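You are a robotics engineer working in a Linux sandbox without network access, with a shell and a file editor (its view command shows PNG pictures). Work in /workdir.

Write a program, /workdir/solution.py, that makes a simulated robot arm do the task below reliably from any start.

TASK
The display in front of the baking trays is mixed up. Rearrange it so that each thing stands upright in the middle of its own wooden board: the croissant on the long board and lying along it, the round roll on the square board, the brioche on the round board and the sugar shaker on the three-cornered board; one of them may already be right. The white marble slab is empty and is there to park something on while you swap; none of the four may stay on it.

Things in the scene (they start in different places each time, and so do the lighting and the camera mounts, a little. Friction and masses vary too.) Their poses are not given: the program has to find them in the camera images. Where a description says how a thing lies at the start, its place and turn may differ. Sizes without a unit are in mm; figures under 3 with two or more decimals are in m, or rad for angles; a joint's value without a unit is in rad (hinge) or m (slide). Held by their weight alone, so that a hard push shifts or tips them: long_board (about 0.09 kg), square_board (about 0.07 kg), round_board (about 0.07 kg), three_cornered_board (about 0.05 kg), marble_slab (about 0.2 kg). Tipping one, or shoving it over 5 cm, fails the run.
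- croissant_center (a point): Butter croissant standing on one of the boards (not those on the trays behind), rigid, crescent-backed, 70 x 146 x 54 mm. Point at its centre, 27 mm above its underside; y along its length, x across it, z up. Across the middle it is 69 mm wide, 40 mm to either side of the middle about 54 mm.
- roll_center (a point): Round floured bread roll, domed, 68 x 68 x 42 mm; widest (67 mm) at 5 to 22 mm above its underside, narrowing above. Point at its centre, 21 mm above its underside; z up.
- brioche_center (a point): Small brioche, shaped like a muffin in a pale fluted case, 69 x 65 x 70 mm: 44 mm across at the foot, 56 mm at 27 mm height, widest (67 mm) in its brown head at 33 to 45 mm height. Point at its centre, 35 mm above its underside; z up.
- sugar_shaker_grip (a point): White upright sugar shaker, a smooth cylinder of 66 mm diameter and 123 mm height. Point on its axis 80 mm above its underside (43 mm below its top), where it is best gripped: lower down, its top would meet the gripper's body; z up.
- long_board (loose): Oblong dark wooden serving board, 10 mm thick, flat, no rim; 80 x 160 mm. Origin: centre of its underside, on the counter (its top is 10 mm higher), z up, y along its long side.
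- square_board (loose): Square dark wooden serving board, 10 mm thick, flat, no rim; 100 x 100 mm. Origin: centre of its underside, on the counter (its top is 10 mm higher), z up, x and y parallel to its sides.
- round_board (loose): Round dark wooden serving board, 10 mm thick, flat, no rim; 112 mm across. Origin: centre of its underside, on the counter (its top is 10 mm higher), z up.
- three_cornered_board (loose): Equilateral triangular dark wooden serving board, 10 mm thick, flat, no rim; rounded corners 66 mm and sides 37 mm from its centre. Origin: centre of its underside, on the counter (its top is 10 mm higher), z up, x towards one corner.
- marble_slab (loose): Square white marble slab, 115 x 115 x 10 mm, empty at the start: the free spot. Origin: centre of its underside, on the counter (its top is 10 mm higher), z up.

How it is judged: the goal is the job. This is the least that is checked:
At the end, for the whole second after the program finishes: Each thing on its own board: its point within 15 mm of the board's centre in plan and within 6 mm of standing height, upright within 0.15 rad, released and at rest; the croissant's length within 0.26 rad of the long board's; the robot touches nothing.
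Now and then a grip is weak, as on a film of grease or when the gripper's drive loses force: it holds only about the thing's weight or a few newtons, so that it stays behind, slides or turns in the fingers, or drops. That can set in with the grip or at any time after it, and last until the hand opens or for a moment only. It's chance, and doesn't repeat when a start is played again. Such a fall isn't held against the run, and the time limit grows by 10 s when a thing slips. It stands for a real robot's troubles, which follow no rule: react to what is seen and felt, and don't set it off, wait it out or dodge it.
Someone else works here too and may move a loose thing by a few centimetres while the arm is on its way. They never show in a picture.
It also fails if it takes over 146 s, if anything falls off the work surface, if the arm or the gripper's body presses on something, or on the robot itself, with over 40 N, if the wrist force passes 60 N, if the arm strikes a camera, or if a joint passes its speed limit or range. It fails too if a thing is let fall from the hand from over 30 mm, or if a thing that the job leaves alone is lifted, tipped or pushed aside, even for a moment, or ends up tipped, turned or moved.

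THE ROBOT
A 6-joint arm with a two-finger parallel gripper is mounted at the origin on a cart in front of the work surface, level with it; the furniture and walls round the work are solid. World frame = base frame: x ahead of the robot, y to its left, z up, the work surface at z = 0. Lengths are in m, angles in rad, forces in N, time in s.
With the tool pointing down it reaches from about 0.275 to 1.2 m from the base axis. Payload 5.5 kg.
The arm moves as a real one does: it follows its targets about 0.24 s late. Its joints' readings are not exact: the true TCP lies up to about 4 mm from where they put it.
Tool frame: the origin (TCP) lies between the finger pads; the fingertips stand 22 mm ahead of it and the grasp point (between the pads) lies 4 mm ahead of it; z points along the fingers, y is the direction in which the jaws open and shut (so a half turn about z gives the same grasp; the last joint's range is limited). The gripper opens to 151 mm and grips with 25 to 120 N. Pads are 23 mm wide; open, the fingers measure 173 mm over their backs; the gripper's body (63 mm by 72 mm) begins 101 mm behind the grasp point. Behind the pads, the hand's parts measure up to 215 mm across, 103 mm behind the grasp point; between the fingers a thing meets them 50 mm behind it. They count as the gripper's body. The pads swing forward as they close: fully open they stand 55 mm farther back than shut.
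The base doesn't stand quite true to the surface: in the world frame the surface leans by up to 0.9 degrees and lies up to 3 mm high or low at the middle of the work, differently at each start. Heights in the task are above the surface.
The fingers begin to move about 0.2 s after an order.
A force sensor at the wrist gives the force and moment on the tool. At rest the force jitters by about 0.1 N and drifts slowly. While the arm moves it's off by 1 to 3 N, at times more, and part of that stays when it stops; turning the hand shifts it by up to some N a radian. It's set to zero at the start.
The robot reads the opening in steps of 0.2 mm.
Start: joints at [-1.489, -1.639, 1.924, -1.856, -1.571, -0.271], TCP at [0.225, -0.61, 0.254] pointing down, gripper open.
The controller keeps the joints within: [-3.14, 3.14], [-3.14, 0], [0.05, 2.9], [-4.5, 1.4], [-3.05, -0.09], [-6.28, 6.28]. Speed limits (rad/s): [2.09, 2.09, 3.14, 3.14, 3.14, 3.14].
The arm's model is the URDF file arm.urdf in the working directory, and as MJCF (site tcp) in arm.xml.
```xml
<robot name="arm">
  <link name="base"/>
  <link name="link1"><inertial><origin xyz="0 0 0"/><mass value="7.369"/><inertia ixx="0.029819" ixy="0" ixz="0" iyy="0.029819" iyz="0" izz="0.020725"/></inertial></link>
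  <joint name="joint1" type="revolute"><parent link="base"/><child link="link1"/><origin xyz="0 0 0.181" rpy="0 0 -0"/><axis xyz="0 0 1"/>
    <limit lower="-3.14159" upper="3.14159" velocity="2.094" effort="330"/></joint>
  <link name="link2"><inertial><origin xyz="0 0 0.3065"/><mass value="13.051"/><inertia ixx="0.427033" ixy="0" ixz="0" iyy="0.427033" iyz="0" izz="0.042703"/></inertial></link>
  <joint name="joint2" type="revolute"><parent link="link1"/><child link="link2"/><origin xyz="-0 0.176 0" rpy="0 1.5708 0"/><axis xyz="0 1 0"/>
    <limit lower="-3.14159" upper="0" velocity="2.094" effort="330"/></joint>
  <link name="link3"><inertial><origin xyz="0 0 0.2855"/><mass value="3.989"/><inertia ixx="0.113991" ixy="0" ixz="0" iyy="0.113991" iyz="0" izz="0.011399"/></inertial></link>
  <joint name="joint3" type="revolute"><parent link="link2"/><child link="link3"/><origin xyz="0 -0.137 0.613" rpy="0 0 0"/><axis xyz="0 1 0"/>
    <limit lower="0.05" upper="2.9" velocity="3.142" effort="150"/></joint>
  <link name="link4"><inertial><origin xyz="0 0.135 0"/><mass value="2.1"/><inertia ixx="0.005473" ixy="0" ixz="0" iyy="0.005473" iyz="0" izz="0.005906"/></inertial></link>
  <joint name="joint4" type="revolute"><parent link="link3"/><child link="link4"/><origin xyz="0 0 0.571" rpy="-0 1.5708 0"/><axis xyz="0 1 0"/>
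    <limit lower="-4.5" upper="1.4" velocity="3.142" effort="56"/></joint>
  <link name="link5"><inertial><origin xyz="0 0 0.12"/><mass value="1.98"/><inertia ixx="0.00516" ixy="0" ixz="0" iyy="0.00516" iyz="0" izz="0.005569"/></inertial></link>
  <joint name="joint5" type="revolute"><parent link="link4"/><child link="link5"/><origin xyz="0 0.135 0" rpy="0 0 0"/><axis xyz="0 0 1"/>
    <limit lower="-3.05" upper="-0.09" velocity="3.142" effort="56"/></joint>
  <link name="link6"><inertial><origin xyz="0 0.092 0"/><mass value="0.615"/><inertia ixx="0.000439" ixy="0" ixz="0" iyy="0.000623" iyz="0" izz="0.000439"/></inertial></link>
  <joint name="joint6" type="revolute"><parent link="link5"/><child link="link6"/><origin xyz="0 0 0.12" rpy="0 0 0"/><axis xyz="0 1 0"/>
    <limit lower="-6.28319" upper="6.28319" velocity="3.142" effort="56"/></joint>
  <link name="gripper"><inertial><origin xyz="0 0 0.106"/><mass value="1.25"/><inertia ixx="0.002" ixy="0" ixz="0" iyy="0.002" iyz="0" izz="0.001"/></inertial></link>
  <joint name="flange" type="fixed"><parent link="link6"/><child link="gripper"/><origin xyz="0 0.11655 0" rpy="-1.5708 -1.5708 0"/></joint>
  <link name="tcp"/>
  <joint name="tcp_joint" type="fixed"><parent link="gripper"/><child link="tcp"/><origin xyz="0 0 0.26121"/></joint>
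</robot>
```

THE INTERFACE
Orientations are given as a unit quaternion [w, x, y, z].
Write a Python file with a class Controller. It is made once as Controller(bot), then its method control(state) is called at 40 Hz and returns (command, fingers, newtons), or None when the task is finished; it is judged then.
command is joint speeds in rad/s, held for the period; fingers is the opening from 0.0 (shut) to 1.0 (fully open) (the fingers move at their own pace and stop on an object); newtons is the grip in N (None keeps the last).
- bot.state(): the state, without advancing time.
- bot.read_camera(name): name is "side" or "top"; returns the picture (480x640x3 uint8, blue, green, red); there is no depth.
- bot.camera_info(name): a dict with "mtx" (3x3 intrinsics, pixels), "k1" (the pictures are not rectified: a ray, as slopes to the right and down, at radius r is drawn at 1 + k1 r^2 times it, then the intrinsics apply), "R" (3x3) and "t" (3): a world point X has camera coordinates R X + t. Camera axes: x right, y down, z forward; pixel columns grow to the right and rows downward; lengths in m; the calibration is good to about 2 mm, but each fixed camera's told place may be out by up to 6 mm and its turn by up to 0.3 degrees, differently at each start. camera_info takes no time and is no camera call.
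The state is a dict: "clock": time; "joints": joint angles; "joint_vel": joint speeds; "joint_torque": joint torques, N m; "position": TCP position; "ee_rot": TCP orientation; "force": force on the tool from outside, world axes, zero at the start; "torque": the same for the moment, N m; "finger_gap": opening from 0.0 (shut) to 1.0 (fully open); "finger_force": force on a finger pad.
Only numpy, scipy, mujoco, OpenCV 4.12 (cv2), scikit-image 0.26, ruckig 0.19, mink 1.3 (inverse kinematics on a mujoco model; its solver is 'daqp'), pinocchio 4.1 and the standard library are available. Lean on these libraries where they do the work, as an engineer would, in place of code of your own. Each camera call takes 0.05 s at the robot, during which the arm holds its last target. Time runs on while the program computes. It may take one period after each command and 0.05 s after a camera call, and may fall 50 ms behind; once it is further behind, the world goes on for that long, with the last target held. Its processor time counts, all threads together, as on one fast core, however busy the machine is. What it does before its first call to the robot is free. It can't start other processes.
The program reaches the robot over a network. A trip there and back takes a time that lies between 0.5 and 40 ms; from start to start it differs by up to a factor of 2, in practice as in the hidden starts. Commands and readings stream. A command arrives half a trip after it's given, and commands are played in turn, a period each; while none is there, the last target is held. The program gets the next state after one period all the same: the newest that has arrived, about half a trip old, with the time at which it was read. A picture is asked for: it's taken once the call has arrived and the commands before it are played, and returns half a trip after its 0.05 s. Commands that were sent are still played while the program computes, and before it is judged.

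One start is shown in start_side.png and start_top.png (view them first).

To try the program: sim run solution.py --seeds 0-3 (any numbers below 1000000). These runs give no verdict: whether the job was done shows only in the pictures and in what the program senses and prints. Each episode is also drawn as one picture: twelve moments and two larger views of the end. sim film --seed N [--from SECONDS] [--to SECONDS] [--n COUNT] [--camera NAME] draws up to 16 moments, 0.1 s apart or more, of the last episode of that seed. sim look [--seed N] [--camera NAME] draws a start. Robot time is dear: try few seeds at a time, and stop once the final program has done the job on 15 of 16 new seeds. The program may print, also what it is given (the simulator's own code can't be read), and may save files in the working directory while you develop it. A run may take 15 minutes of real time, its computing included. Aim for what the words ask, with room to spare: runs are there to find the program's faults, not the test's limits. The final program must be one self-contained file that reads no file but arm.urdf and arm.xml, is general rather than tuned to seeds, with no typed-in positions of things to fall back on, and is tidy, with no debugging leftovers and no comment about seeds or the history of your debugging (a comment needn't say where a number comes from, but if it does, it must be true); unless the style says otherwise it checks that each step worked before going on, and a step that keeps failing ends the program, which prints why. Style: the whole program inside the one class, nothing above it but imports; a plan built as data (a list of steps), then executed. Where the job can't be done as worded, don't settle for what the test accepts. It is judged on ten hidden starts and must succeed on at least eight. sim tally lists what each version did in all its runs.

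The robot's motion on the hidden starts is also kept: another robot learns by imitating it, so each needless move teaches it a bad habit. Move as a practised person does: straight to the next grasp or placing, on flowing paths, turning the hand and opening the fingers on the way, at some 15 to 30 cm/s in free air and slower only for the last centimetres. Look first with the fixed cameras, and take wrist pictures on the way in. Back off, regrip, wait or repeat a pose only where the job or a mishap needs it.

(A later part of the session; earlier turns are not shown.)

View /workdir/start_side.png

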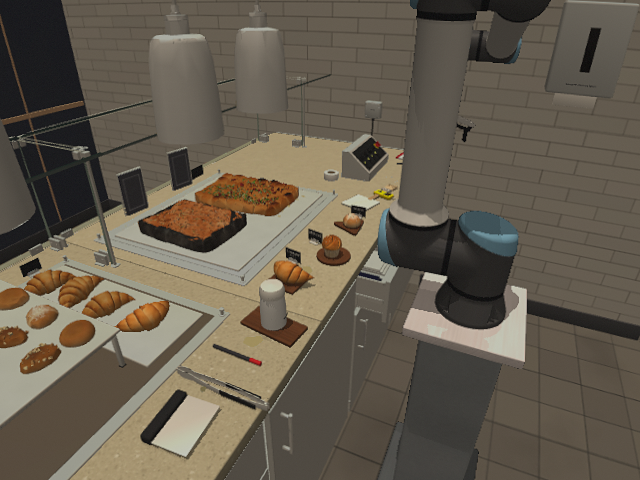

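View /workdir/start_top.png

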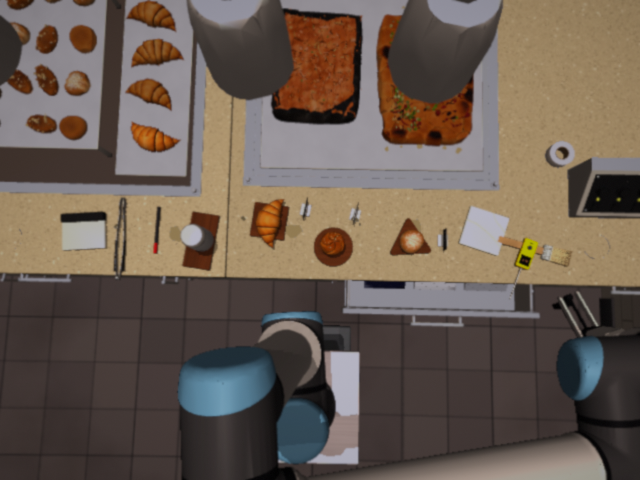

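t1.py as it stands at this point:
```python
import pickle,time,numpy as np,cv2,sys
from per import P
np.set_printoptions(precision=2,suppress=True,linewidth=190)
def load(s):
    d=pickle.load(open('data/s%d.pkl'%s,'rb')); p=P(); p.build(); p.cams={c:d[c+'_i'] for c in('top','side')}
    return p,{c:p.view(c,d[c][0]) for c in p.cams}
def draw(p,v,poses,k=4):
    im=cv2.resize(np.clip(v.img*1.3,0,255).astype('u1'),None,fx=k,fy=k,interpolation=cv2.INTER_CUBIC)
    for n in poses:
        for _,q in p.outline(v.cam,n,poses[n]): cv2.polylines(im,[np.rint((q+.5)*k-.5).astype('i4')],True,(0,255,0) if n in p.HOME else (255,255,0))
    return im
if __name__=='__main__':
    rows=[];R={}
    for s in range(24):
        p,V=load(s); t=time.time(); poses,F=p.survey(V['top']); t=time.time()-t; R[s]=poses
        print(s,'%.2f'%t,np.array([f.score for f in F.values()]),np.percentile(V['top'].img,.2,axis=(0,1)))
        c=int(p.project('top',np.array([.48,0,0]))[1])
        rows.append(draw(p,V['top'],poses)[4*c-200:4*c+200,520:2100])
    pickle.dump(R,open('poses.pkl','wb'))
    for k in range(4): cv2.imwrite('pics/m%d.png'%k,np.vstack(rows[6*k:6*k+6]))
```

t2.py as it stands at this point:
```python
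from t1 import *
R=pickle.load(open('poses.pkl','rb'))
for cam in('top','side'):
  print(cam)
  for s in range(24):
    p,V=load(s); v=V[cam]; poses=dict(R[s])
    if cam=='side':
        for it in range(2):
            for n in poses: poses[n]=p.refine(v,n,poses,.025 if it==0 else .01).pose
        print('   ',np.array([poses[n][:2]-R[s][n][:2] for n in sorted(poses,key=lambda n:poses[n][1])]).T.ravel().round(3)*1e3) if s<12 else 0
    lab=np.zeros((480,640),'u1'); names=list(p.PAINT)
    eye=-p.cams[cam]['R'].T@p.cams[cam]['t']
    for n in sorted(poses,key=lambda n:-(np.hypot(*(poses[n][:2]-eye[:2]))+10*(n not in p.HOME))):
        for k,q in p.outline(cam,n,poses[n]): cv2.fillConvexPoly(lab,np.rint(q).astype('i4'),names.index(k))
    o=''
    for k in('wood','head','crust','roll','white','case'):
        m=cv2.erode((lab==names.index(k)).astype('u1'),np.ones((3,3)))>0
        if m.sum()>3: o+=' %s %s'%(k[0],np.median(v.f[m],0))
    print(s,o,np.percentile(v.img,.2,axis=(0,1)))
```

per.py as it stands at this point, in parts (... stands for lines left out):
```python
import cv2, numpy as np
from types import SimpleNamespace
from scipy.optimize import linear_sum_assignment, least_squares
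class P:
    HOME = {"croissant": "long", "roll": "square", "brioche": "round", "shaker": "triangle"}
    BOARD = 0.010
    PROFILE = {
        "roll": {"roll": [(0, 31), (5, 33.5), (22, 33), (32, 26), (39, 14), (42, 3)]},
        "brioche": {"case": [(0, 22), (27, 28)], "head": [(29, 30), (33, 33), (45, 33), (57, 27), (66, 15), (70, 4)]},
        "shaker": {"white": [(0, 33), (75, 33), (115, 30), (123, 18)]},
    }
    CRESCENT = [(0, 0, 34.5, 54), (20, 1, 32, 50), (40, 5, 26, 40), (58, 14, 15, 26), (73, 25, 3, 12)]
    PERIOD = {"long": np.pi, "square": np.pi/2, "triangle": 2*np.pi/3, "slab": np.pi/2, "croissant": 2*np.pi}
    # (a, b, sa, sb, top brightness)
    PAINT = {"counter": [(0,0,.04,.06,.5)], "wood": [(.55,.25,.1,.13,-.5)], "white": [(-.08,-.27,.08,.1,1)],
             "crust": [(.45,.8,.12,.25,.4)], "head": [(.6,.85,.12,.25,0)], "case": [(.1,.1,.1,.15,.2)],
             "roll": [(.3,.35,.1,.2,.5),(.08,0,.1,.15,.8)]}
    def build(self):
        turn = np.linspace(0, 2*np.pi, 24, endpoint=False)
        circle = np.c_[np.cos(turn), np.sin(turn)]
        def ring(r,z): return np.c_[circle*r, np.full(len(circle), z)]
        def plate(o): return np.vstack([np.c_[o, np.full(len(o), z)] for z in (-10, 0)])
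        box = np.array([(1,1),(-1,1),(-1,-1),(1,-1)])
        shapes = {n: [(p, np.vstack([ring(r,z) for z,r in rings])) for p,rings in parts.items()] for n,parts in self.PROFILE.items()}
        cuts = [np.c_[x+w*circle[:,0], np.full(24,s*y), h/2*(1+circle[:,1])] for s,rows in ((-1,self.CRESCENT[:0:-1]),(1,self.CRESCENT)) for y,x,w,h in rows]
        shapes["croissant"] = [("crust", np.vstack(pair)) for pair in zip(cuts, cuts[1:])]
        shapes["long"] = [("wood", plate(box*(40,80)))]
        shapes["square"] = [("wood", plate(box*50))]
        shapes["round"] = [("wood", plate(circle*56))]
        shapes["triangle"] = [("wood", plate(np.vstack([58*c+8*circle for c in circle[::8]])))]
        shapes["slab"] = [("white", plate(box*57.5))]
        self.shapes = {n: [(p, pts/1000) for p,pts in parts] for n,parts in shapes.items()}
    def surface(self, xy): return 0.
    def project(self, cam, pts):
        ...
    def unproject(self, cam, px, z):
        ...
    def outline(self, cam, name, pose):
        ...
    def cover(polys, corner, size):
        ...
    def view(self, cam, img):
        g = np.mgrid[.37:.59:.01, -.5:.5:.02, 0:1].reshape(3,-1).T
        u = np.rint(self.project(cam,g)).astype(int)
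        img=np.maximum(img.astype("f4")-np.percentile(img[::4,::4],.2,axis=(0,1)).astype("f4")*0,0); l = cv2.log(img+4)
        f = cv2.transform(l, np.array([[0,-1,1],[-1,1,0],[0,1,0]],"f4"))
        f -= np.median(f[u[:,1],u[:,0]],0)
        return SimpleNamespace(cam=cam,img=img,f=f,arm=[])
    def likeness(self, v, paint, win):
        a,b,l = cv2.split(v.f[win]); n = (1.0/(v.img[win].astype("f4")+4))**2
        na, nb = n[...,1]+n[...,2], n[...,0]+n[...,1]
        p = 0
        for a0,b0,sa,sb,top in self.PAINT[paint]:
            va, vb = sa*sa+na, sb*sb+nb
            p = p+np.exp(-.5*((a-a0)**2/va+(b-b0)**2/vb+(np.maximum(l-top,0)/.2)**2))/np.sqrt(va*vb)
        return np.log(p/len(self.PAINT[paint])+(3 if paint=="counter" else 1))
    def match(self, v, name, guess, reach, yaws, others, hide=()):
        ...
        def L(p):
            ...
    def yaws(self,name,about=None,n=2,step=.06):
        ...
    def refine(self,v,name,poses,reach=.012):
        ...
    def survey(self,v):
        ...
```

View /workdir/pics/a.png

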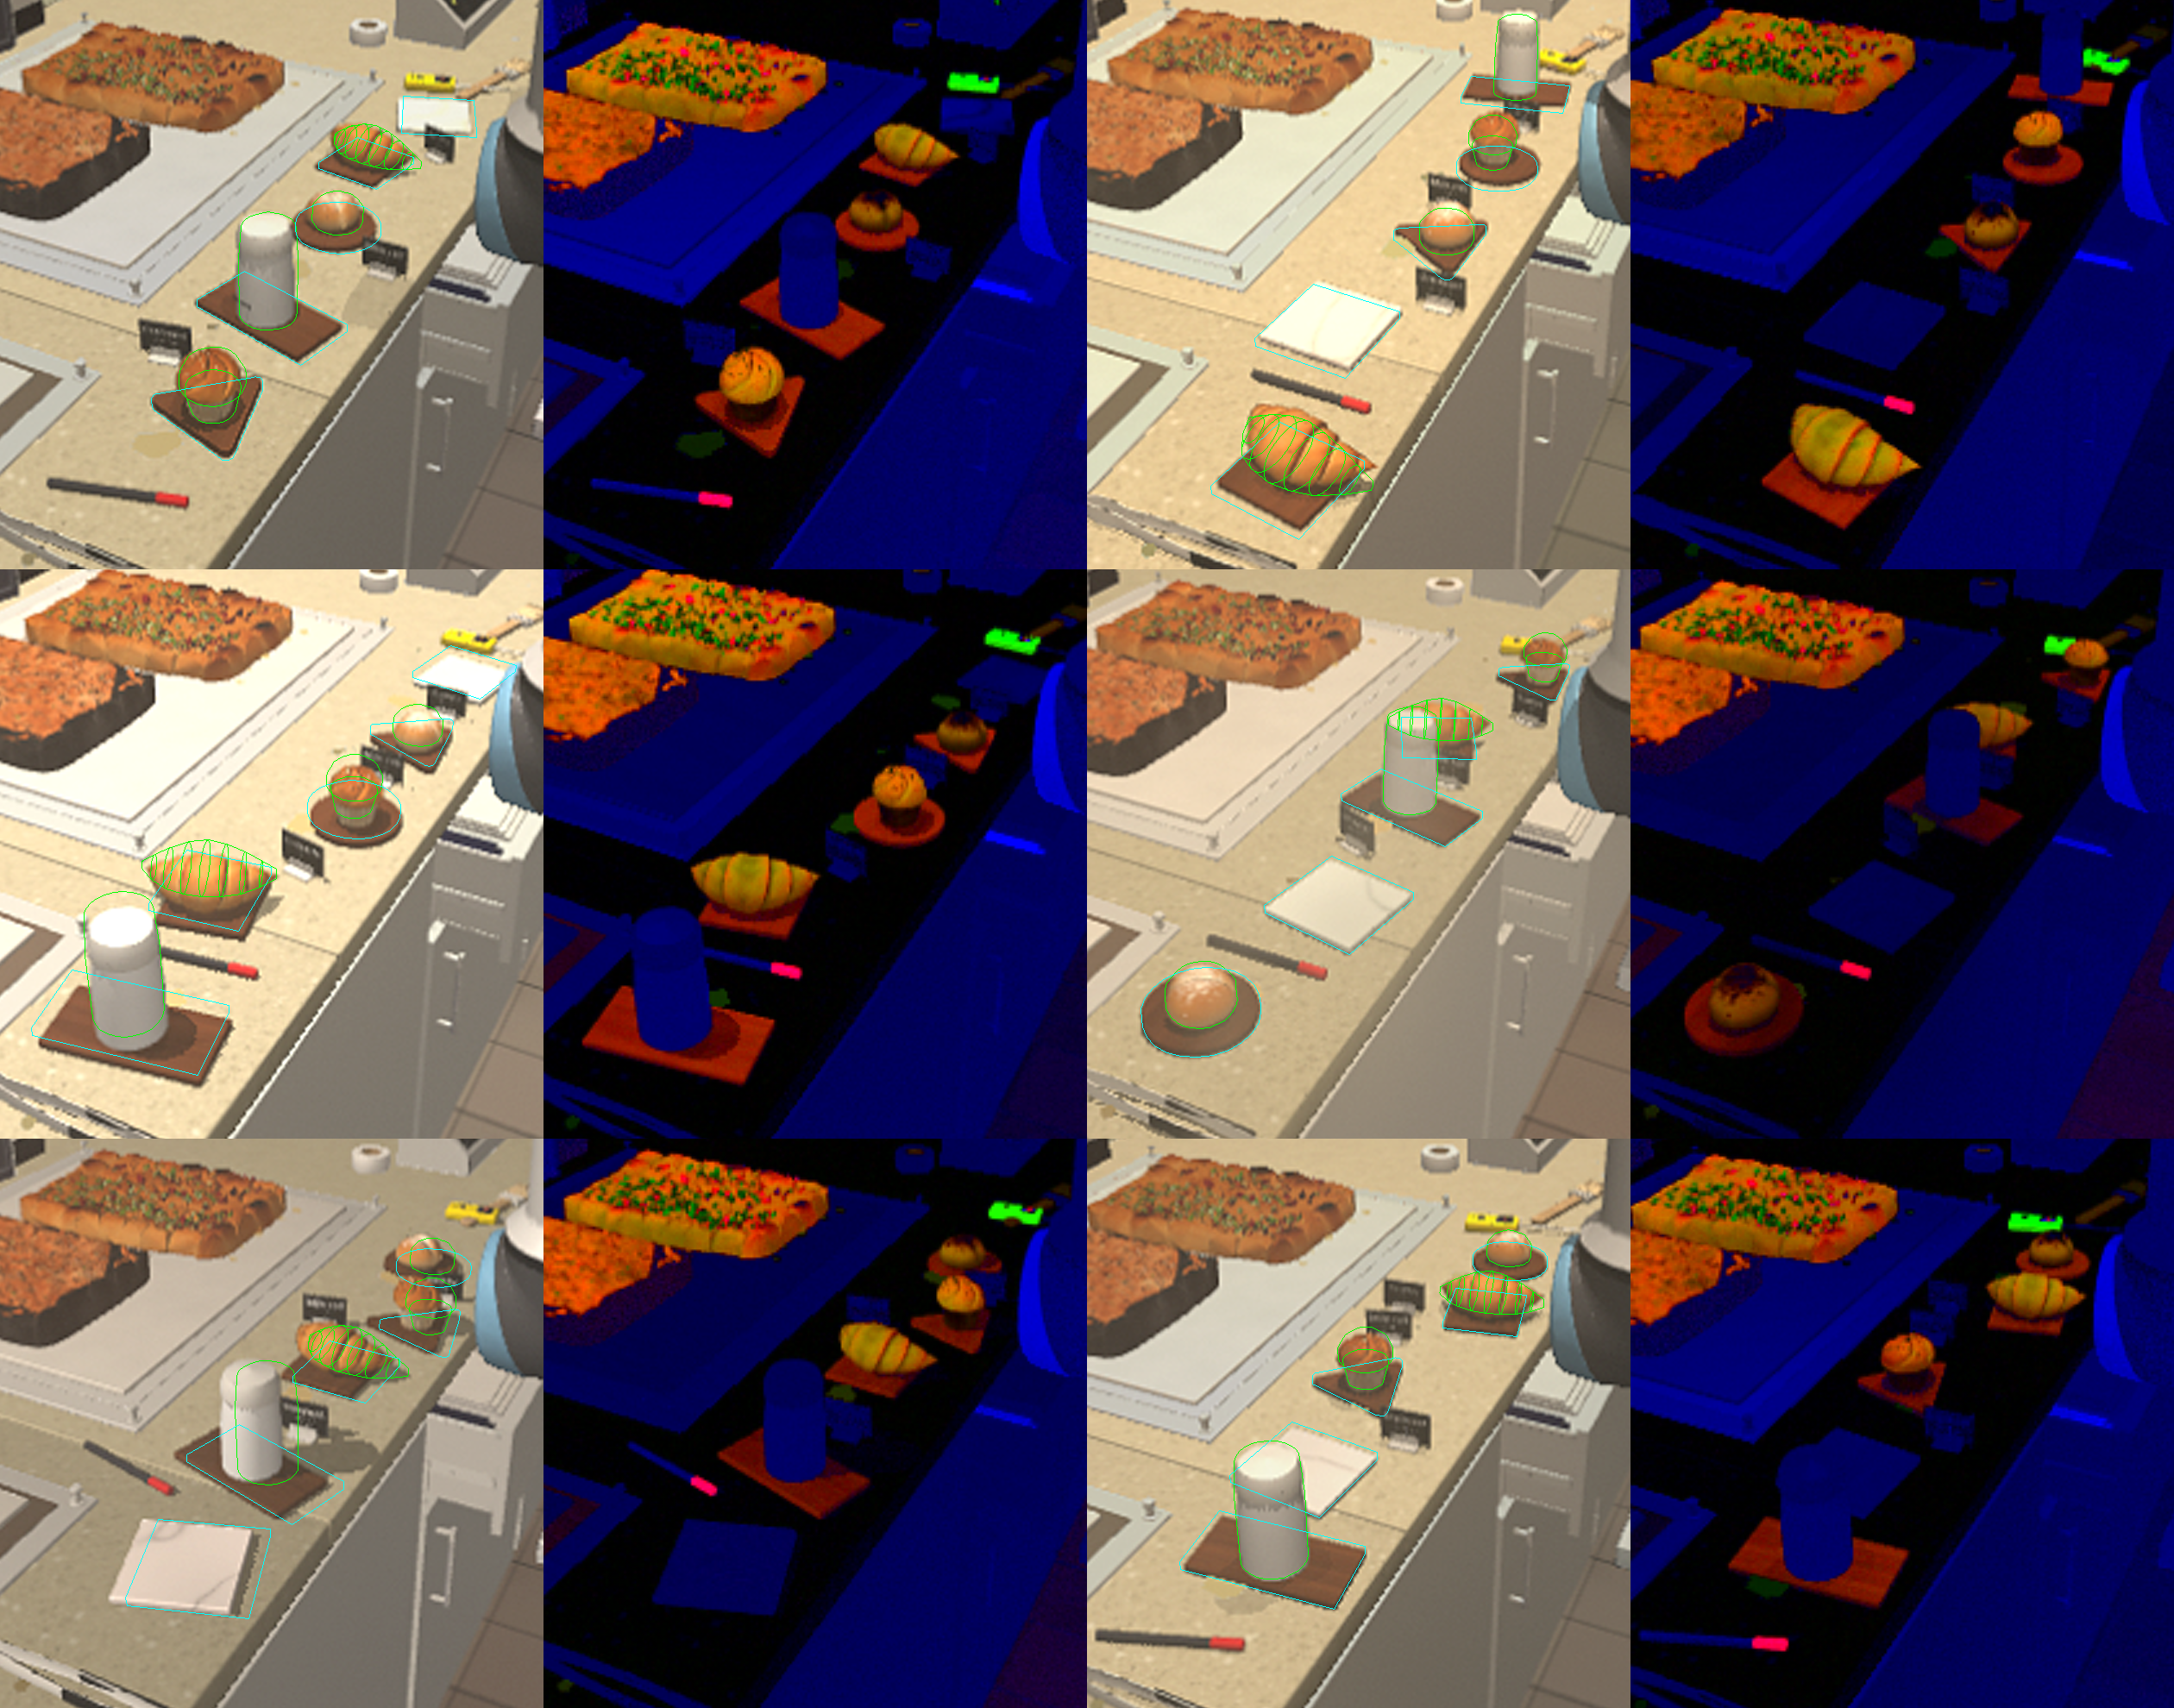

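```bash
cd /workdir; python3 - <<'E'
s=open('per.py').read()
a=s.index('    def view');b=s.index('    def likeness')
s=s[:a]+'''    def view(self, cam, raw):
        g = np.mgrid[.37:.59:.01, -.5:.5:.02, 0:1].reshape(3,-1).T
        u = np.rint(self.project(cam,g)).astype(int)
        img=cv2.max(raw.astype("f4")-self.veil.get(cam,0),0)
        f = cv2.transform(cv2.log(img+6), np.array([[0,-1,1],[-1,1,0],[0,1,0]],"f4"))
        base=np.median(f[u[:,1],u[:,0]],0); f -= base
        return SimpleNamespace(cam=cam,img=img,raw=raw,f=f,arm=[],base=base)
    def unveil(self,v,sites):
        rho=np.exp(.6+v.base[0])
        dark=(rho*v.img[...,1]-v.img[...,2])/(rho-1)
        rows,cols=np.mgrid[:480,:640].astype('f4')
        total=weight=0; self.k=[]
        for site in sites:
            poly=self.outline(v.cam,'round',site)[0][1]
            m=cv2.fillConvexPoly(np.zeros((480,640),'u1'),poly.astype('i4'),1)>0
            m&=v.f[...,0]>np.median(v.f[...,0][m])
            c=poly.mean(0); w=1/((cols-c[0])**2+(rows-c[1])**2+400)**2
            k=np.percentile(dark[m],30);self.k.append(k)
            total,weight=total+w*k,weight+w
        self.veil[v.cam]=(total/weight).astype('f4')[...,None]
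        return self.view(v.cam,v.raw)
'''+s[b:]
s=s.replace('astype("f4")+4))**2','astype("f4")+6))**2').replace("    def build(self):\n","    def build(self):\n        self.veil={}\n")
s=s.replace("        poses={}\n","        poses={}; self.sites=sorted(sites,key=lambda s:s[1]); v=self.top=self.unveil(v,self.sites)\n")
open('per.py','w').write(s)
E
cat > t2.py <<'E'
from t1 import *
R={}
for cam in('top','side'):
  print(cam)
  for s in range(24):
    p,V=load(s); poses,F=p.survey(V['top']); R[s]=dict(poses); v=p.top
    if cam=='side':
        v=p.unveil(V['side'],p.sites)
        for it in range(3):
            for n in poses: poses[n]=p.refine(v,n,poses,.025 if it==0 else .01).pose
    lab=np.zeros((480,640),'u1'); names=list(p.PAINT)
    eye=-p.cams[cam]['R'].T@p.cams[cam]['t']
    for n in sorted(poses,key=lambda n:-(np.hypot(*(poses[n][:2]-eye[:2]))+10*(n not in p.HOME))):
        for k,q in p.outline(cam,n,poses[n]): cv2.fillConvexPoly(lab,np.rint(q).astype('i4'),names.index(k))
    o=''
    for k in('wood','head','crust','roll','white','case'):
        m=cv2.erode((lab==names.index(k)).astype('u1'),np.ones((3,3)))>0
        if m.sum()>3: o+=' %s %s'%(k[0],np.median(v.f[m],0))
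    print(s,o,np.array(p.k).round())
pickle.dump(R,open('poses.pkl','wb'))
E
python3 t2.py
```

```text
top
0  w [ 0.48  0.3  -1.27] h [ 0.54  0.62 -0.81] c [ 0.48  0.83 -0.57] r [ 0.25  0.17 -0.29] w [-0.05 -0.13  0.27] [ 1.  0.  5. -9.]
1  w [ 0.49  0.28 -1.3 ] h [ 0.55  0.65 -0.74] c [ 0.48  0.86 -0.54] r [ 0.24  0.16 -0.29] w [-0.11 -0.23  0.42] [  0.  -1. -10.   0.]
2  w [ 0.51  0.3  -1.27] h [ 0.55  0.65 -0.85] c [ 0.47  0.84 -0.59] r [ 0.23  0.14 -0.31] w [-0.05 -0.19  0.27] [-11.  -2.  -2.  -1.]
3  w [ 0.52  0.28 -1.1 ] h [ 0.55  0.62 -0.81] c [ 0.47  0.77 -0.62] r [ 0.25  0.16 -0.3 ] w [-0.09 -0.18  0.49] [-0. -9. -0. -1.]
4  w [ 0.54  0.29 -1.1 ] h [ 0.56  0.67 -0.81] c [ 0.47  0.85 -0.58] r [ 0.23  0.15 -0.26] w [-0.11 -0.3   0.15] [ -3.  -3.  -3. -13.]
5  w [ 0.5   0.31 -1.2 ] h [ 0.54  0.66 -0.77] c [ 0.47  0.88 -0.59] r [ 0.23  0.17 -0.29] w [-0.15 -0.37  0.18] [ -1.   2.  -2. -14.]
6  w [ 0.48  0.33 -1.15] h [ 0.53  0.47 -0.78] c [ 0.48  0.74 -0.58] r [ 0.27  0.19 -0.31] w [-0.09 -0.28  0.21] [17. 17.  4. 11.]
7  w [ 0.52  0.3  -1.12] h [ 0.55  0.64 -0.85] c [ 0.47  0.78 -0.59] r [ 0.25  0.15 -0.29] w [-0.1  -0.27  0.27] [-11.  -4.  -4.  -4.]
8  w [ 0.53  0.22 -1.13] h [ 0.56  0.68 -0.83] c [ 0.46  0.8  -0.62] r [ 0.24  0.16 -0.32] w [-0.16 -0.37  0.16] [ -7. -15.  -2.  -7.]
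9  w [ 0.51  0.23 -1.19] h [ 0.55  0.68 -0.82] c [ 0.46  0.77 -0.53] r [ 0.23  0.16 -0.26] w [-0.1  -0.22  0.25] [ -1. -11.  -6.  -5.]
10  w [ 0.47  0.21 -1.21] h [ 0.53  0.55 -0.75] c [ 0.46  0.73 -0.54] r [ 0.27  0.2  -0.35] w [-0.09 -0.19  0.25] [-6.  6. 12. 14.]
11  w [ 0.49  0.32 -1.23] h [ 0.55  0.62 -0.74] c [ 0.48  0.82 -0.51] r [ 0.25  0.17 -0.23] w [-0.02 -0.19  0.36] [ 1. -9. -0.  1.]
12  w [ 0.5   0.36 -1.21] h [ 0.56  0.68 -0.78] c [ 0.49  0.88 -0.58] r [ 0.25  0.15 -0.26] w [-0.08 -0.25  0.3 ] [  0.   2. -11.   2.]
13  w [ 0.49  0.25 -1.  ] h [ 0.54  0.5  -0.76] c [ 0.47  0.72 -0.55] r [ 0.25  0.17 -0.26] w [-0.07 -0.18  0.41] [10.  2. 15. 10.]
14  w [ 0.48  0.36 -1.26] h [ 0.54  0.63 -0.75] c [ 0.49  0.86 -0.59] r [ 0.24  0.18 -0.27] w [-0.04 -0.23  0.22] [  1.   4.   2. -11.]
15  w [ 0.48  0.25 -1.17] h [ 0.54  0.49 -0.8 ] c [ 0.46  0.78 -0.61] r [ 0.25  0.19 -0.32] w [-0.11 -0.31  0.18] [11. 18.  5. 15.]
16  w [ 0.52  0.31 -1.13] h [ 0.55  0.66 -0.8 ] c [ 0.47  0.81 -0.57] r [ 0.24  0.16 -0.28] w [-0.11 -0.29  0.22] [ -4. -13.   1.  -3.]
17  w [ 0.47  0.32 -1.07] h [ 0.52  0.49 -0.78] c [ 0.49  0.81 -0.59] r [ 0.25  0.17 -0.25] w [-0.15 -0.21  0.37] [11. 10.  1. 11.]
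18  w [ 0.51  0.28 -1.19] h [ 0.55  0.61 -0.82] c [ 0.47  0.8  -0.59] r [ 0.26  0.16 -0.29] w [-0.09 -0.17  0.42] [-1. -1. -0. -9.]
19  w [ 0.49  0.19 -1.07] h [ 0.54  0.6  -0.76] c [ 0.48  0.7  -0.63] r [ 0.25  0.16 -0.3 ] w [-0.08 -0.17  0.34] [ -6. -10.   8.  10.]
20  w [ 0.42  0.25 -1.5 ] h [ 0.49  0.46 -1.22] c [ 0.47  0.77 -0.62] r [ 0.25  0.15 -0.75] w [-0.01 -0.19  0.33] [ 7. -4.  5.  3.]
21  w [ 0.44  0.21 -1.1 ] h [ 0.53  0.48 -0.82] c [ 0.48  0.75 -0.54] r [ 0.26  0.18 -0.32] w [-0.08 -0.2   0.35] [ 6. 11. 17.  4.]
22  w [ 0.53  0.36 -1.2 ] h [ 0.56  0.71 -0.84] c [ 0.46  0.86 -0.61] r [ 0.25  0.18 -0.33] w [-0.13 -0.26  0.17] [ -3.  -3. -12.  -3.]
23  w [ 0.46  0.19 -1.23] h [ 0.54  0.61 -0.68] c [ 0.47  0.77 -0.46] r [ 0.23  0.14 -0.15] w [-0.02 -0.21  0.53] [-1. -8. -1. -2.]
side
0  w [ 0.48  0.41 -1.18] h [ 0.52  0.85 -0.73] c [ 0.41  0.72 -0.49] r [ 0.27  0.3  -0.38] w [-0.05 -0.17 -0.08] c [ 0.1   0.07 -0.58] [18. 21. 20. 18.]
1  w [ 0.47  0.36 -1.26] h [ 0.51  0.79 -0.83] c [ 0.41  0.73 -0.6 ] r [ 0.19  0.19 -0.45] w [-0.05 -0.18 -0.18] c [ 0.09  0.06 -0.47] [18. 21. 16. 19.]
2  w [ 0.49  0.38 -1.14] h [ 0.5   0.79 -0.57] c [ 0.41  0.7  -0.3 ] r [ 0.2   0.2  -0.07] w [ 0.01 -0.16  0.24] c [ 0.09  0.06 -0.4 ] [14. 19. 17. 17.]
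3  w [ 0.5   0.36 -1.08] h [ 0.55  0.89 -0.88] c [ 0.43  0.75 -0.52] r [ 0.27  0.32 -0.54] w [-0.06 -0.14  0.31] c [ 0.09  0.05 -0.69] [20. 19. 20. 21.]
4  w [ 0.48  0.34 -1.09] h [ 0.55  0.8  -0.75] c [ 0.42  0.7  -0.59] r [ 0.27  0.3  -0.45] w [-0.06 -0.19 -0.25] c [ 0.11  0.11 -0.73] [32. 31. 29. 29.]
5  w [ 0.49  0.42 -1.23] h [ 0.55  0.98 -0.89] c [ 0.43  0.83 -0.7 ] r [ 0.21  0.23 -0.57] w [-0.13 -0.19  0.2 ] c [ 0.11  0.08 -1.08] [23. 21. 22. 20.]
6  w [ 0.48  0.43 -1.14] h [ 0.54  0.89 -0.77] c [ 0.43  0.77 -0.49] r [ 0.26  0.27 -0.39] w [-0.07 -0.18  0.3 ] c [ 0.08  0.04 -0.56] [19. 18. 16. 20.]
7  w [ 0.51  0.41 -1.08] h [ 0.55  0.83 -0.97] c [ 0.41  0.7  -0.62] r [ 0.29  0.36 -0.67] w [-0.07 -0.21  0.08] c [ 0.1   0.12 -0.97] [42. 40. 30. 21.]
8  w [ 0.47  0.36 -1.13] h [ 0.53  0.78 -0.75] c [ 0.42  0.69 -0.47] r [ 0.3   0.41 -0.52] w [-0.15 -0.18  0.31] c [ 0.09  0.08 -0.69] [33. 35. 39. 31.]
9  w [ 0.48  0.33 -1.23] h [ 0.51  0.67 -0.82] c [ 0.46  0.83 -0.74] r [ 0.22  0.25 -0.53] w [-0.06 -0.19 -0.4 ] c [ 0.11  0.1  -0.81] [38. 34. 45. 34.]
10  w [ 0.39  0.44 -1.14] h [ 0.5   0.78 -0.69] c [ 0.46  0.93 -0.62] r [ 0.25  0.24 -0.4 ] w [-0.07 -0.19  0.22] c [ 0.11  0.07 -0.36] [37. 54. 56. 45.]
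11  w [ 0.43  0.35 -1.05] h [ 0.55  0.86 -0.47] c [ 0.43  0.71 -0.2 ] r [ 0.28  0.35 -0.07] w [-0.02 -0.2   0.42] c [ 0.09  0.06 -0.18] [38. 36. 36. 38.]
12  w [ 0.49  0.45 -1.25] h [ 0.53  0.81 -0.9 ] c [ 0.42  0.78 -0.75] r [ 0.27  0.27 -0.47] w [-0.05 -0.19 -0.59] c [ 0.1   0.06 -0.87] [23. 14. 18. 26.]
13  w [ 0.51  0.37 -1.09] h [ 0.5   0.79 -0.82] c [ 0.42  0.7  -0.65] r [ 0.21  0.21 -0.45] w [-0.06 -0.15  0.3 ] c [ 0.08  0.03 -0.63] [18. 19. 20. 19.]
14  w [ 0.48  0.51 -1.23] h [ 0.57  0.99 -0.78] c [ 0.41  0.73 -0.67] r [ 0.2   0.2  -0.38] w [-0.04 -0.2  -0.08] c [ 0.08  0.04 -0.5 ] [20. 18. 20. 20.]
15  w [ 0.5   0.36 -1.2 ] h [ 0.5   0.79 -0.89] c [ 0.39  0.68 -0.72] r [ 0.2   0.19 -0.52] w [-0.07 -0.18  0.16] c [ 0.08  0.04 -0.77] [17. 14. 14. 15.]
16  w [ 0.51  0.42 -1.12] h [ 0.52  0.88 -0.87] c [ 0.41  0.73 -0.69] r [ 0.26  0.27 -0.51] w [-0.06 -0.19  0.05] c [ 0.11  0.07 -0.82] [18. 15. 17. 18.]
17  w [ 0.5   0.46 -1.09] h [ 0.52  0.87 -0.66] c [ 0.41  0.73 -0.53] r [ 0.21  0.21 -0.29] w [-0.04 -0.16 -0.12] c [ 0.08  0.04 -0.41] [18. 17. 15. 19.]
18  w [ 0.49  0.36 -1.13] h [ 0.51  0.82 -0.74] c [ 0.44  0.83 -0.54] r [ 0.21  0.22 -0.32] w [-0.06 -0.14  0.21] c [ 0.08  0.05 -0.64] [26. 19. 20. 17.]
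19  w [ 0.49  0.29 -1.18] h [ 0.47  0.7  -0.71] c [ 0.39  0.65 -0.44] r [ 0.25  0.26 -0.41] w [-0.01 -0.13 -0.04] c [ 0.08  0.04 -0.49] [14. 12. 12. 13.]
20  w [ 0.44  0.36 -1.23] h [ 0.52  0.79 -0.63] c [ 0.4   0.68 -0.34] r [ 0.19  0.18 -0.07] w [-0.04 -0.17  0.29] c [ 0.1   0.07 -0.01] [22. 19. 21. 21.]
21  w [ 0.5   0.36 -1.19] h [ 0.53  0.89 -0.87] c [ 0.67  1.16 -1.71] r [ 0.23  0.24 -0.51] w [-0.04 -0.17 -0.55] c [ 0.1   0.07 -0.83] [43. 20. 21. 20.]
22  w [ 0.44  0.41 -1.15] h [ 0.54  0.7  -0.89] c [ 0.42  0.76 -0.6 ] r [ 0.29  0.41 -0.58] w [-0.05 -0.2  -0.18] c [ 0.12  0.13 -0.87] [36. 38. 39. 36.]
23  w [ 0.45  0.27 -1.11] h [ 0.49  0.73 -0.51] c [ 0.4   0.68 -0.18] r [0.21 0.2  0.03] w [ 0.   -0.17  0.47] c [ 0.08  0.04 -0.45] [13. 10. 13. 12.]
```

```bash
cd /workdir; python3 - <<'E'
s=open('per.py').read()
s=s.replace("m&=v.f[...,0]>np.median(v.f[...,0][m])","m&=v.f[...,0]>.4*np.percentile(v.f[...,0][m],90); m&=v.img[...,2]<=np.percentile(v.img[...,2][m],25)").replace("np.percentile(dark[m],30)","np.median(dark[m])")
a=s.index('    PAINT =');b=s.index('    def build')
s=s[:a]+'''    PAINT = {"counter": [(0,0,.04,.06,.5)], "wood": [(.5,.33,.08,.12,-.7)], "white": [(-.07,-.22,.06,.08,1)],
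             "crust": [(.46,.8,.1,.22,.4)], "head": [(.57,.85,.1,.22,0)], "case": [(.1,.07,.06,.08,.2)],
             "roll": [(.31,.36,.07,.15,.5),(.1,0,.08,.12,.8)]}
'''+s[b:]
open('per.py','w').write(s)
E
python3 t2.py
```

```text
top
0  w [ 0.51  0.34 -1.28] h [ 0.63  0.92 -0.99] c [ 0.49  0.86 -0.58] r [ 0.25  0.16 -0.26] w [-0.05 -0.13  0.27] [1. 2. 2. 1.]
1  w [ 0.5   0.3  -1.33] h [ 0.63  1.03 -0.89] c [ 0.49  0.91 -0.54] r [ 0.24  0.16 -0.29] w [-0.11 -0.24  0.43] [2. 1. 0. 1.]
2  w [ 0.52  0.32 -1.28] h [ 0.63  0.95 -0.97] c [ 0.47  0.86 -0.57] r [ 0.23  0.13 -0.28] w [-0.05 -0.2   0.29] [-1. -1. -0. -1.]
3  w [ 0.53  0.3  -1.1 ] h [ 0.63  0.88 -0.94] c [ 0.48  0.81 -0.62] r [ 0.25  0.16 -0.29] w [-0.1  -0.18  0.51] [ 1. -0.  1.  1.]
4  w [ 0.55  0.32 -1.14] h [ 0.64  0.98 -0.97] c [ 0.47  0.86 -0.58] r [ 0.23  0.14 -0.25] w [-0.12 -0.3   0.15] [-2. -2. -0. -2.]
5  w [ 0.53  0.37 -1.27] h [ 0.65  1.1  -0.99] c [ 0.48  0.92 -0.6 ] r [ 0.23  0.17 -0.28] w [-0.15 -0.37  0.19] [ 1.  2. -0. -1.]
6  w [ 0.51  0.38 -1.2 ] h [ 0.65  0.78 -0.99] c [ 0.5   0.83 -0.62] r [ 0.26  0.17 -0.29] w [-0.09 -0.29  0.21] [19. 18. 16. 15.]
7  w [ 0.54  0.33 -1.17] h [ 0.62  0.9  -0.98] c [ 0.48  0.8  -0.58] r [ 0.26  0.16 -0.29] w [-0.1  -0.28  0.29] [-2. -1. -3. -2.]
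8  w [ 0.56  0.28 -1.2 ] h [ 0.62  0.93 -0.94] c [ 0.47  0.87 -0.65] r [ 0.23  0.14 -0.29] w [-0.17 -0.38  0.17] [-4. -6. -5. -4.]
9  w [ 0.55  0.28 -1.22] h [ 0.6   0.83 -0.91] c [ 0.47  0.8  -0.54] r [ 0.23  0.15 -0.26] w [-0.1  -0.22  0.26] [-1. -5. -4. -3.]
10  w [ 0.49  0.23 -1.24] h [ 0.63  0.87 -0.89] c [ 0.48  0.8  -0.56] r [ 0.27  0.2  -0.32] w [-0.09 -0.2   0.27] [ 4.  9. 12. 15.]
11  w [ 0.5   0.36 -1.24] h [ 0.64  0.94 -0.92] c [ 0.49  0.86 -0.53] r [ 0.25  0.17 -0.23] w [-0.02 -0.2   0.36] [2. 1. 1. 2.]
12  w [ 0.52  0.4  -1.24] h [ 0.66  1.05 -0.95] c [ 0.5   0.92 -0.59] r [ 0.25  0.15 -0.25] w [-0.09 -0.26  0.31] [2. 2. 1. 2.]
13  w [ 0.53  0.3  -1.05] h [ 0.62  0.72 -0.9 ] c [ 0.48  0.75 -0.56] r [ 0.24  0.16 -0.23] w [-0.07 -0.19  0.42] [12. 11. 13. 12.]
14  w [ 0.5   0.41 -1.31] h [ 0.65  1.07 -0.96] c [ 0.5   0.89 -0.6 ] r [ 0.23  0.14 -0.22] w [-0.04 -0.24  0.17] [3. 3. 3. 2.]
15  w [ 0.52  0.32 -1.21] h [ 0.62  0.72 -0.92] c [ 0.5   0.96 -0.66] r [ 0.2   0.18 -0.27] w [-0.11 -0.32  0.19] [18. 23. 15. 17.]
16  w [ 0.55  0.35 -1.15] h [ 0.63  0.95 -0.95] c [ 0.48  0.85 -0.58] r [ 0.24  0.15 -0.27] w [-0.11 -0.3   0.23] [-2. -3.  1. -2.]
17  w [ 0.5   0.38 -1.11] h [ 0.62  0.84 -0.93] c [ 0.5  0.9 -0.6] r [ 0.25  0.18 -0.24] w [-0.15 -0.22  0.38] [13. 12. 11. 13.]
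18  w [ 0.52  0.3  -1.21] h [ 0.62  0.89 -0.97] c [ 0.48  0.83 -0.6 ] r [ 0.26  0.18 -0.31] w [-0.09 -0.17  0.42] [-0. -1.  1. -0.]
19  w [ 0.53  0.25 -1.14] h [ 0.59  0.77 -0.85] c [ 0.5   0.76 -0.67] r [ 0.24  0.14 -0.28] w [-0.08 -0.17  0.34] [-3. -3.  6. 13.]
20  w [ 0.42  0.26 -1.51] h [ 0.58  0.7  -1.4 ] c [ 0.45  0.69 -0.59] r [ 0.23  0.12 -0.74] w [-0.02 -0.19  0.33] [4. 2. 3. 2.]
21  w [ 0.51  0.31 -1.21] h [ 0.64  0.8  -1.01] c [ 0.51  0.86 -0.56] r [ 0.24  0.15 -0.26] w [-0.09 -0.21  0.36] [10. 17. 15. 16.]
22  w [ 0.54  0.39 -1.22] h [ 0.63  0.97 -0.95] c [ 0.47  0.88 -0.61] r [ 0.25  0.18 -0.32] w [-0.13 -0.26  0.17] [-2. -2. -3. -1.]
23  w [ 0.48  0.23 -1.25] h [ 0.61  0.87 -0.8 ] c [ 0.47  0.78 -0.46] r [ 0.23  0.13 -0.13] w [-0.02 -0.21  0.55] [-0. -1. -0. -1.]
side
0  w [ 0.47  0.38 -1.16] h [ 0.52  0.83 -0.73] c [ 0.4   0.68 -0.47] r [ 0.27  0.28 -0.36] w [-0.04 -0.16 -0.03] c [ 0.1   0.07 -0.59] [16. 19. 18. 18.]
1  w [ 0.44  0.3  -1.2 ] h [ 0.5   0.76 -0.82] c [ 0.39  0.64 -0.55] r [ 0.19  0.19 -0.45] w [-0.05 -0.17 -0.18] c [ 0.1   0.06 -0.49] [17. 16. 15. 16.]
2  w [ 0.48  0.35 -1.11] h [ 0.5   0.76 -0.57] c [ 0.41  0.69 -0.31] r [ 0.2   0.2  -0.08] w [ 0.01 -0.16  0.24] c [ 0.09  0.06 -0.41] [14. 18. 16. 16.]
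3  w [ 0.47  0.31 -1.05] h [ 0.53  0.81 -0.85] c [ 0.41  0.69 -0.49] r [ 0.26  0.31 -0.54] w [-0.06 -0.14  0.33] c [ 0.08  0.04 -0.67] [19. 16. 18. 17.]
4  w [ 0.48  0.36 -1.1 ] h [ 0.56  0.87 -0.77] c [ 0.44  0.74 -0.6 ] r [ 0.27  0.32 -0.45] w [-0.06 -0.2  -0.25] c [ 0.11  0.13 -0.75] [34. 32. 29. 31.]
5  w [ 0.46  0.35 -1.2 ] h [ 0.53  0.87 -0.86] c [ 0.4   0.7  -0.62] r [ 0.2   0.21 -0.54] w [-0.12 -0.19  0.2 ] c [ 0.1   0.06 -1.04] [24. 19. 16. 16.]
6  w [ 0.45  0.38 -1.11] h [ 0.54  0.86 -0.78] c [ 0.41  0.69 -0.45] r [ 0.26  0.27 -0.38] w [-0.07 -0.18  0.3 ] c [ 0.08  0.04 -0.58] [13. 17. 16. 16.]
7  w [ 0.5   0.39 -1.06] h [ 0.56  0.84 -0.97] c [ 0.42  0.73 -0.61] r [ 0.28  0.37 -0.67] w [-0.07 -0.21  0.11] c [ 0.1   0.12 -0.97] [43. 40. 31. 19.]
8  w [ 0.49  0.41 -1.18] h [ 0.54  0.85 -0.77] c [ 0.43  0.76 -0.49] r [ 0.29  0.4  -0.51] w [-0.16 -0.19  0.32] c [ 0.1   0.09 -0.71] [34. 37. 39. 33.]
9  w [ 0.52  0.41 -1.31] h [ 0.53  0.78 -0.86] c [ 0.45  0.81 -0.7 ] r [ 0.22  0.25 -0.52] w [-0.05 -0.19 -0.43] c [ 0.12  0.13 -0.86] [38. 38. 44. 38.]
10  w [ 0.37  0.39 -1.1 ] h [ 0.53  0.89 -0.74] c [ 0.47  0.96 -0.64] r [ 0.25  0.2  -0.47] w [-0.07 -0.19  0.22] c [ 0.1   0.08 -0.37] [40. 55. 54. 43.]
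11  w [ 0.44  0.38 -1.05] h [ 0.54  0.84 -0.46] c [ 0.44  0.77 -0.21] r [ 0.28  0.34 -0.06] w [-0.02 -0.2   0.42] c [ 0.09  0.06 -0.18] [37. 36. 38. 38.]
12  w [ 0.47  0.4  -1.2 ] h [ 0.58  1.03 -1.02] c [ 0.4   0.68 -0.69] r [ 0.3   0.35 -0.56] w [-0.05 -0.19 -0.55] c [ 0.1   0.07 -0.9 ] [18. 25. 18. 20.]
13  w [ 0.49  0.34 -1.07] h [ 0.48  0.74 -0.8 ] c [ 0.41  0.66 -0.6 ] r [ 0.21  0.19 -0.44] w [-0.06 -0.14  0.3 ] c [ 0.08  0.03 -0.62] [18. 15. 17. 17.]
14  w [ 0.44  0.4  -1.14] h [ 0.53  0.82 -0.74] c [ 0.4   0.66 -0.63] r [ 0.2   0.19 -0.38] w [-0.04 -0.19 -0.09] c [ 0.07  0.03 -0.47] [16. 16. 17. 15.]
15  w [ 0.48  0.32 -1.17] h [ 0.49  0.75 -0.89] c [ 0.37  0.62 -0.68] r [ 0.2   0.17 -0.51] w [-0.07 -0.18  0.14] c [ 0.08  0.04 -0.77] [14. 11. 13. 12.]
16  w [ 0.48  0.35 -1.07] h [ 0.51  0.81 -0.85] c [ 0.39  0.65 -0.65] r [ 0.24  0.24 -0.49] w [-0.06 -0.19  0.06] c [ 0.11  0.07 -0.82] [14. 14. 13. 14.]
17  w [ 0.46  0.39 -1.03] h [ 0.51  0.82 -0.66] c [ 0.39  0.65 -0.46] r [ 0.21  0.21 -0.3 ] w [-0.04 -0.16 -0.1 ] c [ 0.07  0.03 -0.4 ] [14. 16. 13. 16.]
18  w [ 0.46  0.32 -1.1 ] h [ 0.5   0.77 -0.74] c [ 0.4   0.69 -0.48] r [ 0.2   0.2  -0.32] w [-0.06 -0.13  0.22] c [ 0.08  0.05 -0.64] [18. 16. 17. 15.]
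19  w [ 0.47  0.26 -1.15] h [ 0.46  0.68 -0.72] c [ 0.38  0.61 -0.42] r [ 0.25  0.26 -0.43] w [-0.01 -0.13  0.22] c [ 0.08  0.04 -0.5 ] [ 9. 12. 12. 11.]
20  w [ 0.43  0.34 -1.2 ] h [ 0.5   0.74 -0.62] c [ 0.39  0.62 -0.32] r [ 0.18  0.17 -0.06] w [-0.04 -0.17  0.28] c [ 0.1   0.07 -0.02] [20. 19. 19. 20.]
21  w [ 0.47  0.31 -1.16] h [ 0.52  0.85 -0.9 ] c [ 0.44  0.7  -1.11] r [ 0.21  0.21 -0.52] w [-0.04 -0.17 -0.46] c [ 0.1   0.07 -0.87] [18. 15. 17. 18.]
22  w [ 0.46  0.45 -1.17] h [ 0.57  0.86 -0.95] c [ 0.43  0.79 -0.6 ] r [ 0.3   0.42 -0.56] w [-0.05 -0.2  -0.19] c [ 0.14  0.17 -0.91] [37. 39. 43. 38.]
23  w [ 0.45  0.28 -1.12] h [ 0.49  0.71 -0.5 ] c [ 0.41  0.7  -0.19] r [0.21 0.21 0.03] w [ 0.   -0.17  0.48] c [ 0.07  0.03 -0.44] [13. 10. 13. 13.]
```

```bash
cd /workdir; cat > t4.py <<'E'
from t1 import *
from scipy.optimize import least_squares
log,pics,ci=pickle.load(open('exp1.pkl','rb'))
p=P();p.build();p.cams=ci
for st,top,side in pics:
  o=[]
  for cam,im in(('top',top),('side',side)):
    l=np.log(im.astype('f4')+6); m=(l[...,0]-l[...,2]>.25).astype('u1')
    n,lab,stt,cen=cv2.connectedComponentsWithStats(m)
    e=p.project(cam,st['position']+[0,0,.43]); d=np.linalg.norm(cen-e,axis=1); d[stt[:,4]<80]=1e9; i=d.argmin(); o+=[cen[i]-e,stt[i,2:]]
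  print(st['position'],np.abs(st['joint_vel']).max().round(3),*o)
ims=[]
for s in (2,22,5):
  p,V=load(s); R=pickle.load(open('poses.pkl','rb'))[s]
  im=draw(p,V['side'],R,6)[1100:2000,1500:2400]; ims.append(im)
cv2.imwrite('pics/a.png',np.hstack(ims)[::1,::1])
for px in [(245,103),(420,98)]: print(p.unproject('top',np.array(px),.4),p.unproject('top',np.array(px),.3))
E
python3 t4.py
```

View /workdir/pics/a.png

```text
[ 0.46 -0.3   0.2 ] 0.003 [-3.79 -0.18] [  54   53 2166] [-4.22  5.92] [ 30  11 137]
[ 0.46 -0.01  0.2 ] 0.112 [-0.44  0.56] [  53   52 2184] [-5.62  7.8 ] [ 36  16 262]
[0.46 0.4  0.2 ] 0.116 [ 3.53 -0.62] [  57   52 2286] [-5.88 12.92] [  51   33 1008]
[0.46 0.41 0.04] 0.002 [ 2.32 -0.18] [  49   44 1601] [-3.43 11.27] [  47   34 1077]
[0.46 0.41 0.03] 0.003 [ 2.32 -0.19] [  48   44 1575] [-3.33 11.24] [  46   34 1073]
[0.48 0.18 0.19] 0.178 [1.35 0.42] [  56   50 2150] [-4.27  8.88] [ 41  23 487]
[0.48 0.16 0.09] 0.02 [1.07 0.29] [  49   45 1728] [-3.99  8.44] [ 39  22 504]
[0.48 0.16 0.09] 0.002 [1.08 0.54] [  49   45 1728] [-3.92  8.32] [ 39  22 508]
[0.46 0.39 0.12] 0.144 [ 2.88 -0.39] [  53   47 1903] [-5.4  12.36] [  50   33 1050]
[0.46 0.41 0.19] 0.186 [ 3.49 -0.51] [  57   51 2213] [-4.92 10.27] [  52   35 1057]
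[0.46 0.2  0.2 ] 0.032 [1.87 0.12] [  57   51 2240] [-4.72  9.54] [ 43  24 543]
[0.73 0.11] [0.78 0.13]
[ 0.74 -0.27] [ 0.78 -0.29]
```

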